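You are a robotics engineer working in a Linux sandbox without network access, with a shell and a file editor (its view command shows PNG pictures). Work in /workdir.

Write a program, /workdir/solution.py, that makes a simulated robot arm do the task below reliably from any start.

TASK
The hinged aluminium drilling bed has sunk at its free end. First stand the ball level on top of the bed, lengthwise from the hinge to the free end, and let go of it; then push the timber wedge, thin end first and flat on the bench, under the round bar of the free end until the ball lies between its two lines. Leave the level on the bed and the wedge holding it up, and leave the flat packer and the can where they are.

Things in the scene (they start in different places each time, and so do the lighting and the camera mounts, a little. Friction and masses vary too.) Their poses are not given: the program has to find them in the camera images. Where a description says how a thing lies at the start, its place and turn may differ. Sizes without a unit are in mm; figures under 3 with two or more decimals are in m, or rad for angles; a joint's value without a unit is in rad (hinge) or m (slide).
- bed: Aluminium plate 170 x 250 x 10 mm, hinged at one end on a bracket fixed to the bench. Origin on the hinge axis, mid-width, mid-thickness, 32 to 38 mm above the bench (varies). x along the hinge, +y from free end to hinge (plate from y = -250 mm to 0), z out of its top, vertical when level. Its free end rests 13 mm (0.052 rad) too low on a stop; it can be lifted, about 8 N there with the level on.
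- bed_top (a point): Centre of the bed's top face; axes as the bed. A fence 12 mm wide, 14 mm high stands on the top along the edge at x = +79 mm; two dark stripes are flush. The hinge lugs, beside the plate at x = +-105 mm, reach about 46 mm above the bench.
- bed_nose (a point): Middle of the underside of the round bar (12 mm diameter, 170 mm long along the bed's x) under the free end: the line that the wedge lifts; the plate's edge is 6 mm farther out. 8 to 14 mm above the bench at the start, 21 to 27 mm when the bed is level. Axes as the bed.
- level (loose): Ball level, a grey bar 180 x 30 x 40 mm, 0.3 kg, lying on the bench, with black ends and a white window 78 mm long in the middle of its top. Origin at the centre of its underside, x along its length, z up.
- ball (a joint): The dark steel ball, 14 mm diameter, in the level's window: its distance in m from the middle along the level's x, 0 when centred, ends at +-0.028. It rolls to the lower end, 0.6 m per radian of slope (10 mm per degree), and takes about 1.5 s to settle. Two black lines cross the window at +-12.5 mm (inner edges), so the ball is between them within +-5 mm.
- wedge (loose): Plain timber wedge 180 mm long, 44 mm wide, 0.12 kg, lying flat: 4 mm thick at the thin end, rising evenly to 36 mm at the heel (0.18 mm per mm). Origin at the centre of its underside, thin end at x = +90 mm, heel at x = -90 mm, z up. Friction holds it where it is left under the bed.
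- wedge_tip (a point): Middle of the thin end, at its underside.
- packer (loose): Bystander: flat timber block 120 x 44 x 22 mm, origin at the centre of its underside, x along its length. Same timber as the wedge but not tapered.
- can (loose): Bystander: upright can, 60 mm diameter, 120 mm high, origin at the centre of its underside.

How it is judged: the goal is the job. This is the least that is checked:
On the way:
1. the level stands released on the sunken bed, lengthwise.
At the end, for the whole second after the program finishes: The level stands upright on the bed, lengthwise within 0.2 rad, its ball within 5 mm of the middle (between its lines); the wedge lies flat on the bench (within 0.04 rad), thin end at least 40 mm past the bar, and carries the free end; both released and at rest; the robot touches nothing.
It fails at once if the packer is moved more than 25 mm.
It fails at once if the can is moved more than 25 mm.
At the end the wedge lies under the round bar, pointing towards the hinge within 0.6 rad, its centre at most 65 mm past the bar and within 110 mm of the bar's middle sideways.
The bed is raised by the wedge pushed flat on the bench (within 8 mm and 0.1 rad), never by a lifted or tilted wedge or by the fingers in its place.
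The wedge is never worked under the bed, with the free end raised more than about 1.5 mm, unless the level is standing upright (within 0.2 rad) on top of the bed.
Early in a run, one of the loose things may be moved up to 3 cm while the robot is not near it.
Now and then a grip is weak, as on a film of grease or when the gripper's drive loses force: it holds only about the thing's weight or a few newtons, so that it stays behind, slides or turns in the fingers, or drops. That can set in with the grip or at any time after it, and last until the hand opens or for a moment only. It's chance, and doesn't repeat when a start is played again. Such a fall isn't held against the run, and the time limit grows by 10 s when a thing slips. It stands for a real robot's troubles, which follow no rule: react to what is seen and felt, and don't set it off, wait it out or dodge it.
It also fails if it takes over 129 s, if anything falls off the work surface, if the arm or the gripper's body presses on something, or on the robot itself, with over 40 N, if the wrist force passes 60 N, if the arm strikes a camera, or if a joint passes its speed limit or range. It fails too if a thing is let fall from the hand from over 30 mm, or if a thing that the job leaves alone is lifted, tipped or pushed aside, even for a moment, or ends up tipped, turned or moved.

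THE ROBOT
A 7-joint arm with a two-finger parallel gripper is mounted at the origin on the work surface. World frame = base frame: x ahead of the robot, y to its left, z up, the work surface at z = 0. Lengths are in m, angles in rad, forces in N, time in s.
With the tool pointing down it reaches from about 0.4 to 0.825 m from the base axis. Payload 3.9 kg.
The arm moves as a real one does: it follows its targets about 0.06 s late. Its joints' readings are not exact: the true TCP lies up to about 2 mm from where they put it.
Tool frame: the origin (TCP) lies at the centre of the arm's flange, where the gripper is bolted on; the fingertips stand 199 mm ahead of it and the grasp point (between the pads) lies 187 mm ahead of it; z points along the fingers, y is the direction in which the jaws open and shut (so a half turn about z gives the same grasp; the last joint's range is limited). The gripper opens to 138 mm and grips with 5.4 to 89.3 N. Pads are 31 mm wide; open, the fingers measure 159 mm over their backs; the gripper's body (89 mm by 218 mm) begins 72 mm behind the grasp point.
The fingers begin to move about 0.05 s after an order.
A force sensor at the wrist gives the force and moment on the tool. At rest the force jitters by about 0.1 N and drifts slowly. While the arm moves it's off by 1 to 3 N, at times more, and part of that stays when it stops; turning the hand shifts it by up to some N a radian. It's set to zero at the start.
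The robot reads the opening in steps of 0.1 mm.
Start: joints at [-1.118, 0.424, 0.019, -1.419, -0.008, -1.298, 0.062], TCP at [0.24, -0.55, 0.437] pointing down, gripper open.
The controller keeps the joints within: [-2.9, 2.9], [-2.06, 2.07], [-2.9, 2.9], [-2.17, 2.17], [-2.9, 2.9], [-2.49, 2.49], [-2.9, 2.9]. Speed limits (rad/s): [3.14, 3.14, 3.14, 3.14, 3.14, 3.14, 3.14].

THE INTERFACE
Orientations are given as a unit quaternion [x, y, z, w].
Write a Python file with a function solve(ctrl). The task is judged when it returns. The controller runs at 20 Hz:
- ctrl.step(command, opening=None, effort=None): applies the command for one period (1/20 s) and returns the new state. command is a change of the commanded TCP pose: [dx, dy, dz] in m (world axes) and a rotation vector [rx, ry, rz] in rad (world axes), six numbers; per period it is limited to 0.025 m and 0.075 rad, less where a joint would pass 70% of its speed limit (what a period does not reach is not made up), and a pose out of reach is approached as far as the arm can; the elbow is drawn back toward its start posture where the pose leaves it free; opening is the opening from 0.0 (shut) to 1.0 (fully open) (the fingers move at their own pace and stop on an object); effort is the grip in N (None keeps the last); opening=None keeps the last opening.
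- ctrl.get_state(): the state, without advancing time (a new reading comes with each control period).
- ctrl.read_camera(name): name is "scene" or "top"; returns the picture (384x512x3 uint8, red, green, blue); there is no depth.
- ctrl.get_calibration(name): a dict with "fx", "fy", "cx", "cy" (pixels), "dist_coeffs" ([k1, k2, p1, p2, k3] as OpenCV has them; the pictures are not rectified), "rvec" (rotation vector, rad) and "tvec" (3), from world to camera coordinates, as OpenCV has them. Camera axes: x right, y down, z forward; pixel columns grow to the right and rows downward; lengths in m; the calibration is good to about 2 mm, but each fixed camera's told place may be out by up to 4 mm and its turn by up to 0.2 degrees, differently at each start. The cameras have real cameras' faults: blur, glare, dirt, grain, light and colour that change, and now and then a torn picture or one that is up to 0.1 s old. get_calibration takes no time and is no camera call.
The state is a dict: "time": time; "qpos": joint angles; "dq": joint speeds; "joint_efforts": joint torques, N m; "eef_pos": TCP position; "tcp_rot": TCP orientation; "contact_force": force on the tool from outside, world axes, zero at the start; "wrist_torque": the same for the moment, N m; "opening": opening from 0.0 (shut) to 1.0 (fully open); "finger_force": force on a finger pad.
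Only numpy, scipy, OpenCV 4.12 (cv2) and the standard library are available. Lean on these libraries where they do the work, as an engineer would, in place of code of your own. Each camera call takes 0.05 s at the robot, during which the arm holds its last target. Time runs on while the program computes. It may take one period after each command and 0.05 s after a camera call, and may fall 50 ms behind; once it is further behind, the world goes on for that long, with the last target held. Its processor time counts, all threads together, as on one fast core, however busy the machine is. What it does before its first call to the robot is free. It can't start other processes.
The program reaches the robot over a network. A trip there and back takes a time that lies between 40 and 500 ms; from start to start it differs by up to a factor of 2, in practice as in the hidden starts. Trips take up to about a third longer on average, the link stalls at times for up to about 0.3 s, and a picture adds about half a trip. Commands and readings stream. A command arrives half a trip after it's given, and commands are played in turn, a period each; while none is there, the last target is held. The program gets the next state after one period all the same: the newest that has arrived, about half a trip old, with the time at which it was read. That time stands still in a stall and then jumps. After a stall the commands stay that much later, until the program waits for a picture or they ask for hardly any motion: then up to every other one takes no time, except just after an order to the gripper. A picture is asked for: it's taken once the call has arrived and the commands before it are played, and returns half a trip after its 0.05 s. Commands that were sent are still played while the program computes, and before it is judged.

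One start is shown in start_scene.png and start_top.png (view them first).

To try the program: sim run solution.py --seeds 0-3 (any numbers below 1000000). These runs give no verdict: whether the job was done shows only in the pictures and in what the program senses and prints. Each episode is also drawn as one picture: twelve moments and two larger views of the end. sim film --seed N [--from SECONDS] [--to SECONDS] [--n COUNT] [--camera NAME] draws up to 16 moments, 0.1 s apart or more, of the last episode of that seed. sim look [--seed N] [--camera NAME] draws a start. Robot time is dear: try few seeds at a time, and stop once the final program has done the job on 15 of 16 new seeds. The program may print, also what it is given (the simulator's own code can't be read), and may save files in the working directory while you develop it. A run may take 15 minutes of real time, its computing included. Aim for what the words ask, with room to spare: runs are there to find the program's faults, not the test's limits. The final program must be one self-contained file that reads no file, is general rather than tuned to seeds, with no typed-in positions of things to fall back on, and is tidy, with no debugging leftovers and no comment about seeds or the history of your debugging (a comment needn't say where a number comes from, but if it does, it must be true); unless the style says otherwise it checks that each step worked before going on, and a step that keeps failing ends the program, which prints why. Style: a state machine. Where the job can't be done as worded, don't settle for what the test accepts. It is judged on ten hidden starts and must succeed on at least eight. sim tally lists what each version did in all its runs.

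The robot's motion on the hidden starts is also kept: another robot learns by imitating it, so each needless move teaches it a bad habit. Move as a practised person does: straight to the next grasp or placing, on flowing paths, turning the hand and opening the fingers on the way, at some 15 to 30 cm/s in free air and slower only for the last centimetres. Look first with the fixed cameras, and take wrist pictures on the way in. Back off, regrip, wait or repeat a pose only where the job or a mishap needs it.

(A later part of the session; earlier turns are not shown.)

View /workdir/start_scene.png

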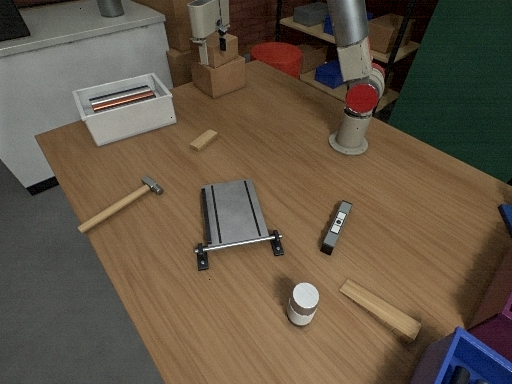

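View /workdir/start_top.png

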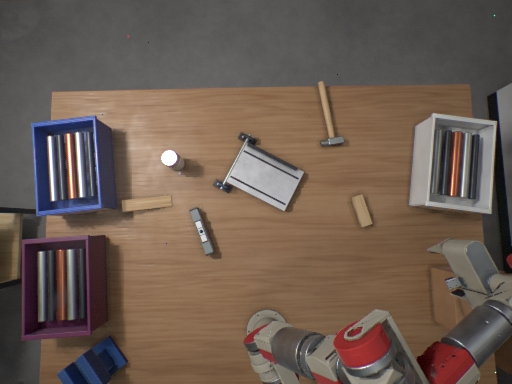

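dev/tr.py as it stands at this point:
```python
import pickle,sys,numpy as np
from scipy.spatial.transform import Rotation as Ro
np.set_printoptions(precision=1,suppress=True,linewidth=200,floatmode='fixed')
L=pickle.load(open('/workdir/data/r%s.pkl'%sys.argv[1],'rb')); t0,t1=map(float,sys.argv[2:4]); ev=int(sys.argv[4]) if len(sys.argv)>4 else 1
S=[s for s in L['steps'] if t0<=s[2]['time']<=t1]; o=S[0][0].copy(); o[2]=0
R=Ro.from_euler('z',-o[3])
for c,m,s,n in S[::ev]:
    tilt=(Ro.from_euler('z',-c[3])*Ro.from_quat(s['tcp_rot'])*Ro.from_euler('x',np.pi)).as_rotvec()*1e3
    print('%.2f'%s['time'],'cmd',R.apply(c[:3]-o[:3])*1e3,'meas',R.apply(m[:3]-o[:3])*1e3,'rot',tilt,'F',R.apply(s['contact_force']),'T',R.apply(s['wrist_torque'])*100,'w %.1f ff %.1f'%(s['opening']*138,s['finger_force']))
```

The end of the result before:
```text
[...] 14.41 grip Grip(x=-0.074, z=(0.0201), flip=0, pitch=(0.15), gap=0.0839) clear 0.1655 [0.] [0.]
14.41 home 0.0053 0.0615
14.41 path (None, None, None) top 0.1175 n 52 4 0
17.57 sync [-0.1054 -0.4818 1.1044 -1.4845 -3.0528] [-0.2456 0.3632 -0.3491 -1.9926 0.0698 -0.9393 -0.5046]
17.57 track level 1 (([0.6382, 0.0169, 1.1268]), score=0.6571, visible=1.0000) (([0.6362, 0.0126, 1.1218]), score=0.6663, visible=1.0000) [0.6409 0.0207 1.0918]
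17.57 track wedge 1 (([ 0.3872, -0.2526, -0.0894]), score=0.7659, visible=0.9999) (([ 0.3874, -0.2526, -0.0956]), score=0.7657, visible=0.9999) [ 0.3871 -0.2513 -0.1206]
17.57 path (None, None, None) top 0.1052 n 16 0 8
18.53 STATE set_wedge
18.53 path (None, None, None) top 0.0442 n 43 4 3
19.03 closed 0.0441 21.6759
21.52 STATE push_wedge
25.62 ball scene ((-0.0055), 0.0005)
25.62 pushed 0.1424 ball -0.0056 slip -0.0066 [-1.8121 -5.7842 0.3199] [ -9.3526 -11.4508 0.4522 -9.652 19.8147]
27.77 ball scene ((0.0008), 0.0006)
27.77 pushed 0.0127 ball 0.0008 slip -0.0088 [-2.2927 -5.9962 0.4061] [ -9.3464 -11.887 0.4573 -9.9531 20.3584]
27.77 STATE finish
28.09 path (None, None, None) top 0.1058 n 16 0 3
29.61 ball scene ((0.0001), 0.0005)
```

```bash
cd /workdir/dev; python3 tr.py 4 3.2 5.0; echo; python3 tr.py 2 18.6 27 3; python3 - <<'E'
import pickle,numpy as np
for s in (1,2,3,4):
    L=pickle.load(open('/workdir/data/r%s.pkl'%s,'rb'))
    F=np.array([(x[2]['time'],np.linalg.norm(x[2]['contact_force']),x[1][2]) for x in L['steps']]); print(s,F[(F[:,1]>7)&(F[:,2]>.07)].round(2).tolist())
E
```

View /workdir/pics/film_38_3.png

```text
3.22 cmd [  0.0   0.0 223.5] meas [-12.8 -96.9 243.3] rot [  -1.0   -0.4 -280.9] F [ 0.9  0.7 -0.7] T [ 3.0  0.2 -0.1] w 138.0 ff 0.0
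3.27 cmd [  1.2  12.4 220.1] meas [-11.0 -82.4 241.2] rot [  -1.4   -0.5 -276.2] F [ 1.6  0.2 -1.1] T [ 1.9 -1.6 -0.0] w 138.0 ff 0.0
3.33 cmd [  2.1  24.7 216.5] meas [ -9.4 -70.0 239.2] rot [  -1.6   -0.5 -277.1] F [ 1.6 -0.3 -0.5] T [ 1.2 -2.7 -0.6] w 138.0 ff 0.0
3.37 cmd [  2.7  37.1 212.8] meas [ -8.1 -59.7 237.3] rot [  -1.7   -0.6 -283.7] F [ 1.1  0.8 -0.5] T [ 2.3 -1.8 -0.2] w 138.0 ff 0.0
3.41 cmd [  3.0  49.5 209.0] meas [ -6.6 -49.4 235.3] rot [  -1.7   -0.6 -290.2] F [ 1.3 -0.1 -0.9] T [ 2.3 -2.1 -0.8] w 138.0 ff 0.0
3.47 cmd [  2.9  61.9 205.0] meas [ -4.6 -35.0 232.3] rot [  -1.6   -0.7 -284.6] F [ 1.2 -0.4 -2.1] T [ 1.0 -2.7 -1.6] w 138.0 ff 0.0
3.48 cmd [  2.5  74.3 200.9] meas [ -4.1 -30.8 231.3] rot [  -1.5   -0.7 -309.1] F [ 0.8  0.8 -1.4] T [ 2.0 -4.0 -0.4] w 138.0 ff 0.0
3.57 cmd [  1.7  86.7 196.8] meas [ -1.5 -10.0 226.4] rot [  -0.9   -1.2 -285.3] F [ 1.7 -0.2 -1.0] T [ 2.1 -4.9 -0.3] w 138.0 ff 0.0
3.62 cmd [  0.8  99.1 192.5] meas [  0.0   4.6 223.2] rot [  -0.7   -2.6 -279.7] F [ 0.1  0.5 -1.4] T [ 2.3 -3.6  0.2] w 138.0 ff 0.0
3.66 cmd [ -0.3 111.5 188.2] meas [  0.9  13.0 221.3] rot [  -0.7   -3.8 -292.0] F [ 0.3  0.2 -2.7] T [ 2.3 -4.5  0.1] w 138.0 ff 0.0
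3.73 cmd [ -1.6 123.8 183.8] meas [  2.0  29.9 217.5] rot [  -0.7   -6.1 -280.3] F [1.5 0.1 0.6] T [ 3.9 -0.2  0.2] w 136.0 ff 0.0
3.77 cmd [ -3.1 136.2 179.4] meas [  2.6  42.5 214.0] rot [  -1.0   -7.0 -279.6] F [ 0.9  0.1 -0.8] T [ 3.8 -4.9  0.3] w 127.0 ff 0.0
3.82 cmd [ -4.6 148.6 175.0] meas [  2.7  52.8 210.8] rot [  -1.3   -7.1 -285.3] F [ 0.4 -0.1 -0.8] T [ 2.1 -1.8  1.2] w 117.1 ff 0.0
3.85 cmd [ -6.1 160.9 170.6] meas [  2.6  61.0 208.2] rot [  -1.5   -7.2 -297.0] F [ 0.4 -0.5 -0.6] T [ 2.1 -3.8  1.7] w 108.5 ff 0.0
3.91 cmd [ -7.7 173.4 166.3] meas [  2.2  75.5 203.5] rot [  -1.7   -7.3 -290.3] F [ 0.1 -0.9 -2.2] T [ 2.4 -3.2  1.3] w 92.9 ff 0.0
3.95 cmd [ -9.3 185.8 162.0] meas [  1.6  85.8 200.1] rot [  -1.8   -7.3 -295.4] F [ 0.0 -0.6 -1.8] T [ 2.7 -2.0  0.5] w 81.6 ff 0.0
3.97 cmd [-10.9 198.3 157.7] meas [  1.4  89.9 198.7] rot [  -2.0   -7.3 -318.5] F [ 0.9 -1.2 -2.2] T [ 2.7 -3.9  0.5] w 78.2 ff 0.0
3.97 cmd [-12.5 210.9 153.6] meas [  1.4  89.9 198.7] rot [  -2.1   -7.3 -353.3] F [ 0.9 -1.2 -2.2] T [ 2.7 -3.9  0.5] w 78.2 ff 0.0
3.97 cmd [-14.0 223.5 149.5] meas [  1.4  89.9 198.7] rot [  -2.2   -7.2 -387.7] F [ 0.9 -1.2 -2.2] T [ 2.7 -3.9  0.5] w 78.2 ff 0.0
4.17 cmd [-15.5 236.2 145.6] meas [ -3.7 141.4 180.6] rot [  -2.3   -7.1 -270.3] F [ 1.6 -2.0 -1.2] T [ 2.1 -3.0 -0.2] w 70.2 ff 0.0
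4.22 cmd [-17.0 249.0 141.8] meas [ -5.2 153.8 176.2] rot [  -2.3   -7.0 -267.8] F [ 2.0  0.3 -2.2] T [ 3.8 -6.6  1.8] w 70.0 ff 0.0
4.28 cmd [-18.5 261.8 138.1] meas [ -7.8 165.4 173.4] rot [   1.9   -7.0 -270.5] F [-2.1 11.9 -5.8] T [111.8  27.6  11.4] w 70.0 ff 0.0
4.33 cmd [-19.9 274.8 134.7] meas [ -7.0 164.6 173.8] rot [  -1.8   -7.1 -301.1] F [ 1.4 -0.2 -0.5] T [ 4.1 -7.0  1.6] w 70.0 ff 0.0
4.38 cmd [-21.3 287.8 131.4] meas [ -6.2 160.4 172.9] rot [  -3.4   -5.0 -341.8] F [0.5 0.4 0.3] T [ 6.8  1.5 -0.8] w 70.0 ff 0.0
4.42 cmd [-22.7 300.9 128.2] meas [ -6.6 156.7 170.3] rot [ -14.6    8.3 -365.4] F [  4.7 -23.3   3.0] T [-235.3  -42.0  -14.0] w 70.0 ff 0.0
4.47 cmd [-21.3 287.8 131.4] meas [ -9.4 171.5 165.1] rot [  -6.2    6.7 -299.2] F [ 0.8 -3.5 -2.6] T [-35.2  -9.3   0.7] w 70.0 ff 0.0
4.53 cmd [-19.9 274.8 134.7] meas [-11.4 192.3 160.2] rot [  -2.1    1.7 -216.8] F [ 0.8  1.1 -1.5] T [ 7.7 -2.1  1.4] w 70.0 ff 0.0
4.58 cmd [-18.5 261.8 138.1] meas [-12.4 209.1 156.0] rot [  -2.6   -4.0 -142.9] F [ 0.8  1.7 -2.6] T [ 3.7 -6.7 -0.3] w 70.0 ff 0.0
4.62 cmd [-17.0 249.0 141.8] meas [-14.1 222.4 152.6] rot [ -1.9  -5.2 -76.6] F [ 2.5  1.7 -1.3] T [ 10.2 -16.0   0.8] w 70.0 ff 0.0
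4.67 cmd [-15.5 236.2 145.6] meas [-17.6 235.1 147.7] rot [-0.2 -2.2 -5.8] F [ 0.6  2.2 -1.8] T [17.3  3.0  2.1] w 70.0 ff 0.0
4.71 cmd [-14.0 223.5 149.5] meas [-20.1 243.4 143.7] rot [-1.0  2.4 54.5] F [ 1.3 -0.2 -1.2] T [ 2.5 -0.2  1.1] w 70.0 ff 0.0
4.76 cmd [-12.5 210.9 153.6] meas [-22.8 253.6 138.8] rot [ -1.4   6.4 118.7] F [ 1.1 -0.6 -1.5] T [ 5.7 -0.1  0.3] w 70.0 ff 0.0
4.83 cmd [-10.9 198.3 157.7] meas [-25.6 266.9 133.7] rot [ -2.8  13.2 191.6] F [ 1.1  0.1 -0.2] T [4.3 0.1 1.2] w 70.0 ff 0.0
4.88 cmd [ -9.3 185.8 162.0] meas [-26.5 277.6 130.3] rot [ -4.0  15.3 254.7] F [ 0.4  1.1 -0.4] T [3.0 1.7 1.2] w 70.0 ff 0.0
4.92 cmd [ -7.7 173.4 166.3] meas [-26.4 288.0 127.7] rot [ -2.6  11.4 313.0] F [ 1.5 -0.1 -2.3] T [-8.7 -7.9  1.8] w 70.0 ff 0.0
4.97 cmd [ -6.1 160.9 170.6] meas [-28.6 295.9 129.5] rot [  6.2  -0.4 360.6] F [-3.7 18.1 -5.0] T [174.8  32.1   4.5] w 70.0 ff 0.0

18.61 cmd [ 0.0  0.0 94.9] meas [ 76.1  41.7 123.7] rot [ 0.9 -1.9 14.2] F [-0.4  0.4 -2.8] T [0.6 3.9 0.5] w 44.4 ff 22.0
18.77 cmd [ 1.5 -1.1 63.0] meas [ 30.5  26.4 123.6] rot [ 0.2 -1.8  9.4] F [ 1.7 -0.0 -2.1] T [-0.3  5.8  0.3] w 44.4 ff 22.0
18.90 cmd [ 1.5 -1.1 34.8] meas [  1.8  14.6 120.3] rot [-5.3  2.8 -4.5] F [-2.3  0.2 -0.5] T [ 5.3 27.5 -1.1] w 44.4 ff 22.0
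18.97 cmd [ 1.5 -1.1 21.3] meas [ -5.0   9.3 113.9] rot [-4.1  3.4 -7.8] F [-1.4  0.5 -1.7] T [ 4.0 20.2  0.9] w 44.4 ff 22.0
19.23 cmd [ 1.5 -1.1 19.9] meas [ 5.1 -6.8 67.6] rot [-13.2   2.3   8.6] F [ 0.9 -0.5 -2.3] T [-0.1 -8.6  0.0] w 44.4 ff 22.0
19.38 cmd [ 1.5 -1.1 19.4] meas [ 1.7 -3.6 39.0] rot [-5.8  1.8  1.3] F [ 0.6  0.7 -4.4] T [2.9 2.6 0.3] w 44.4 ff 22.0
19.51 cmd [ 1.5 -1.1 19.0] meas [-0.3 -2.6 25.2] rot [-4.5  2.0 -2.8] F [-0.5 -0.0 -3.9] T [ 1.3  7.1 -1.5] w 44.4 ff 22.0
19.67 cmd [ 1.9 -1.1 19.0] meas [ 1.2 -2.3 21.8] rot [-3.5  0.7 -0.1] F [ 0.0  0.2 -2.4] T [-0.3  1.1 -0.7] w 44.4 ff 22.0
19.79 cmd [ 3.9 -1.1 19.0] meas [ 1.4 -1.6 20.7] rot [-2.1  0.1 -0.3] F [ 0.1  0.4 -2.4] T [0.3 3.4 0.9] w 44.4 ff 22.0
19.95 cmd [ 8.6 -1.1 19.0] meas [ 1.4 -1.1 19.7] rot [-1.0 -0.4 -0.5] F [ 0.2  0.2 -2.7] T [1.0 4.1 0.7] w 44.4 ff 22.0
20.09 cmd [16.5 -1.1 19.0] meas [ 1.8 -0.9 19.3] rot [-0.6 -0.9 -0.6] F [ 0.2  0.3 -2.5] T [0.2 2.1 0.5] w 44.4 ff 22.0
20.26 cmd [27.5 -1.1 19.0] meas [ 2.9 -0.3 18.9] rot [ 0.4 -0.4 -3.5] F [-0.6  0.4 -1.1] T [ 5.9 11.4  0.3] w 44.4 ff 22.0
20.40 cmd [41.1 -1.1 19.0] meas [ 6.7 -0.8 18.8] rot [1.2 3.5 2.6] F [-1.8  0.6  5.5] T [ 6.3 32.3 -0.4] w 44.4 ff 22.0
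20.57 cmd [56.5 -1.1 19.0] meas [12.3 -2.1 18.8] rot [-3.1 10.4  0.5] F [-3.6 -0.1  8.1] T [ 7.8 55.1  3.2] w 44.4 ff 22.0
20.73 cmd [72.8 -1.1 19.0] meas [22.3 -1.6 18.8] rot [-2.6 12.3 -4.8] F [-2.6  0.1  9.7] T [ 2.2 46.2 -0.6] w 44.4 ff 22.0
20.88 cmd [88.9 -1.1 19.0] meas [37.0 -2.0 18.8] rot [-2.8 12.1 -3.1] F [-4.0  0.3 10.2] T [ 7.7 52.1 -0.2] w 44.4 ff 22.0
21.02 cmd [103.9  -1.1  19.0] meas [53.3 -2.4 18.8] rot [-3.0 11.8 -0.3] F [-2.7  0.5 11.3] T [10.2 55.9  1.7] w 44.4 ff 22.0
21.16 cmd [116.7  -1.1  19.0] meas [67.4 -2.9 18.7] rot [-4.0 13.0 -1.1] F [-9.3 -0.0  7.2] T [-12.9 165.8  -1.4] w 44.2 ff 22.0
21.31 cmd [126.6  -1.1  19.0] meas [81.0 -2.7 18.7] rot [-4.1 14.4 -3.4] F [-9.1  0.7  8.7] T [ -7.9 177.8   1.0] w 44.2 ff 22.0
21.47 cmd [133.5  -1.1  19.0] meas [96.1 -2.9 18.7] rot [-4.0 14.5 -2.2] F [-10.3   0.5   9.0] T [ -9.2 175.4  -1.4] w 44.2 ff 22.0
21.60 cmd [137.2  -1.1  19.0] meas [107.0  -3.0  18.7] rot [-4.0 14.5 -1.7] F [-10.1   0.6   9.2] T [ -8.5 173.6   0.6] w 44.2 ff 22.0
21.75 cmd [138.5  -1.1  19.0] meas [116.6  -3.1  18.7] rot [-4.1 14.5 -1.4] F [-10.0   0.3   9.7] T [ -5.9 170.6  -0.2] w 44.2 ff 22.0
21.92 cmd [138.6  -1.1  19.0] meas [123.5  -3.1  18.7] rot [-4.2 14.4 -1.3] F [-9.6 -0.2  9.9] T [ -5.5 170.1  -1.3] w 44.2 ff 22.0
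22.07 cmd [138.6  -1.1  19.0] meas [126.6  -3.1  18.7] rot [-4.3 14.4 -1.2] F [-9.5 -0.2  9.9] T [ -3.3 167.6  -0.4] w 44.2 ff 22.0
22.22 cmd [138.6  -1.1  19.0] meas [127.5  -3.0  18.7] rot [-4.3 14.4 -1.3] F [-9.1  0.1  9.8] T [ -2.5 166.2   0.5] w 44.2 ff 22.0
22.35 cmd [138.6  -1.1  19.0] meas [127.5  -3.0  18.7] rot [-4.3 14.4 -1.3] F [-9.2  0.1  9.8] T [ -4.0 163.3   0.2] w 44.2 ff 22.0
22.51 cmd [138.6  -1.1  19.0] meas [127.5  -3.0  18.7] rot [-4.3 14.4 -1.3] F [-9.1  0.2  9.9] T [ -3.2 162.7   0.4] w 44.2 ff 22.0
22.66 cmd [138.6  -1.1  19.0] meas [127.5  -3.0  18.7] rot [-4.3 14.4 -1.3] F [-9.1  0.1  9.7] T [ -3.3 163.1   0.2] w 44.2 ff 22.0
22.81 cmd [138.6  -1.1  19.0] meas [127.5  -3.0  18.7] rot [-4.3 14.4 -1.3] F [-9.1  0.1  9.7] T [ -3.5 164.1  -0.3] w 44.2 ff 22.0
22.97 cmd [138.6  -1.1  19.0] meas [127.5  -3.0  18.7] rot [-4.3 14.4 -1.3] F [-9.2  0.1  9.8] T [ -3.2 163.0   0.4] w 44.2 ff 22.0
23.57 cmd [139.8  -1.1  19.0] meas [127.5  -3.0  18.7] rot [-4.3 14.4 -1.3] F [-9.3  0.1  9.8] T [ -2.8 162.9   0.6] w 44.2 ff 22.0
23.75 cmd [144.8  -1.1  19.0] meas [127.5  -3.0  18.7] rot [-4.3 14.4 -1.3] F [-9.2  0.1  9.9] T [ -3.1 162.9  -0.5] w 44.2 ff 22.0
23.91 cmd [150.5  -1.1  19.0] meas [127.9  -3.0  18.7] rot [-4.3 14.5 -1.7] F [-10.1   0.3   9.9] T [ -5.2 173.4   0.3] w 44.2 ff 22.0
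24.05 cmd [153.0  -1.1  19.0] meas [131.7  -2.9  18.7] rot [-4.4 14.5 -2.0] F [-10.2   0.0   9.7] T [ -3.7 175.5  -0.5] w 44.2 ff 22.0
24.21 cmd [153.0  -1.1  19.0] meas [138.0  -2.8  18.7] rot [-4.5 14.3 -1.5] F [-9.4 -0.2 10.2] T [ -1.6 172.3  -1.1] w 44.2 ff 22.0
24.35 cmd [153.0  -1.1  19.0] meas [141.5  -2.6  18.7] rot [-4.6 14.2 -1.1] F [-9.4  0.1 10.1] T [ -2.6 169.0  -1.0] w 44.2 ff 22.0
24.50 cmd [153.0  -1.1  19.0] meas [141.9  -2.6  18.7] rot [-4.6 14.3 -1.1] F [-9.4 -0.1 10.0] T [ -0.9 169.0  -1.5] w 44.2 ff 22.0
24.65 cmd [153.0  -1.1  19.0] meas [141.9  -2.6  18.7] rot [-4.6 14.3 -1.1] F [-9.4 -0.1 10.0] T [ -1.7 167.2   0.4] w 44.2 ff 22.0
24.80 cmd [153.0  -1.1  19.0] meas [141.9  -2.6  18.7] rot [-4.6 14.3 -1.1] F [-9.3 -0.1 10.0] T [ -0.7 168.2  -0.4] w 44.2 ff 22.0
24.94 cmd [153.0  -1.1  19.0] meas [141.9  -2.6  18.7] rot [-4.6 14.3 -1.1] F [-9.4 -0.1 10.0] T [ -0.2 168.1  -1.2] w 44.2 ff 22.0
25.06 cmd [153.0  -1.1  19.0] meas [141.9  -2.6  18.7] rot [-4.6 14.3 -1.1] F [-9.4 -0.1 10.0] T [ -0.9 168.3  -1.1] w 44.2 ff 22.0
25.71 cmd [149.7  -1.5  18.9] meas [141.9  -2.6  18.7] rot [-4.6 14.3 -0.8] F [-9.4 -0.0 10.0] T [ -0.8 167.6  -0.5] w 44.2 ff 22.0
25.85 cmd [141.9  -2.6  18.7] meas [141.9  -2.6  18.7] rot [-4.6 14.2  0.0] F [-9.4 -0.0 10.0] T [ -1.9 168.6  -1.4] w 44.2 ff 22.0
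26.01 cmd [141.9  -2.6  18.7] meas [141.9  -2.6  18.7] rot [-4.8 14.1 -2.0] F [-6.0 -0.5  8.5] T [-7.1 99.9 -0.7] w 44.2 ff 22.0
26.16 cmd [135.4  -2.8  23.1] meas [142.1  -2.6  18.4] rot [-4.2 15.9 -1.1] F [-2.7 -0.6  1.1] T [-9.4 18.9  0.3] w 45.2 ff 0.0
26.29 cmd [116.0  -3.0  43.1] meas [147.9   0.5  17.8] rot [ 3.8 11.8  4.8] F [-1.0  0.4 -1.8] T [-2.5  2.3  1.0] w 73.5 ff 0.0
26.43 cmd [102.9  -2.6  72.7] meas [145.7  -0.0  17.7] rot [ 2.6 12.2  7.2] F [ 0.5  0.2 -2.4] T [-0.4 -7.7 -0.2] w 83.3 ff 0.0
26.60 cmd [101.9  -2.6  96.2] meas [125.0   0.7  31.0] rot [ 9.1 14.6  2.9] F [ 0.4  0.7 -2.4] T [ 0.0 -5.3 -0.2] w 84.0 ff 0.0
26.75 cmd [101.9  -2.6 103.7] meas [100.7  -0.5  57.9] rot [  4.8  16.4 -13.2] F [-3.7 -0.7 -2.1] T [-6.4 24.7 -1.4] w 84.0 ff 0.0
26.90 cmd [101.9  -2.6 103.7] meas [97.5  1.2 85.8] rot [  8.7  14.7 -10.8] F [-0.1  0.3 -1.0] T [ 2.2 -6.0 -0.3] w 84.0 ff 0.0
1 []
2 [[17.12, 10.39, 0.12], [17.23, 14.61, 0.12]]
3 [[8.46, 7.02, 0.09]]
4 [[4.28, 13.4, 0.17], [4.42, 23.96, 0.17], [4.97, 19.11, 0.13]]
```

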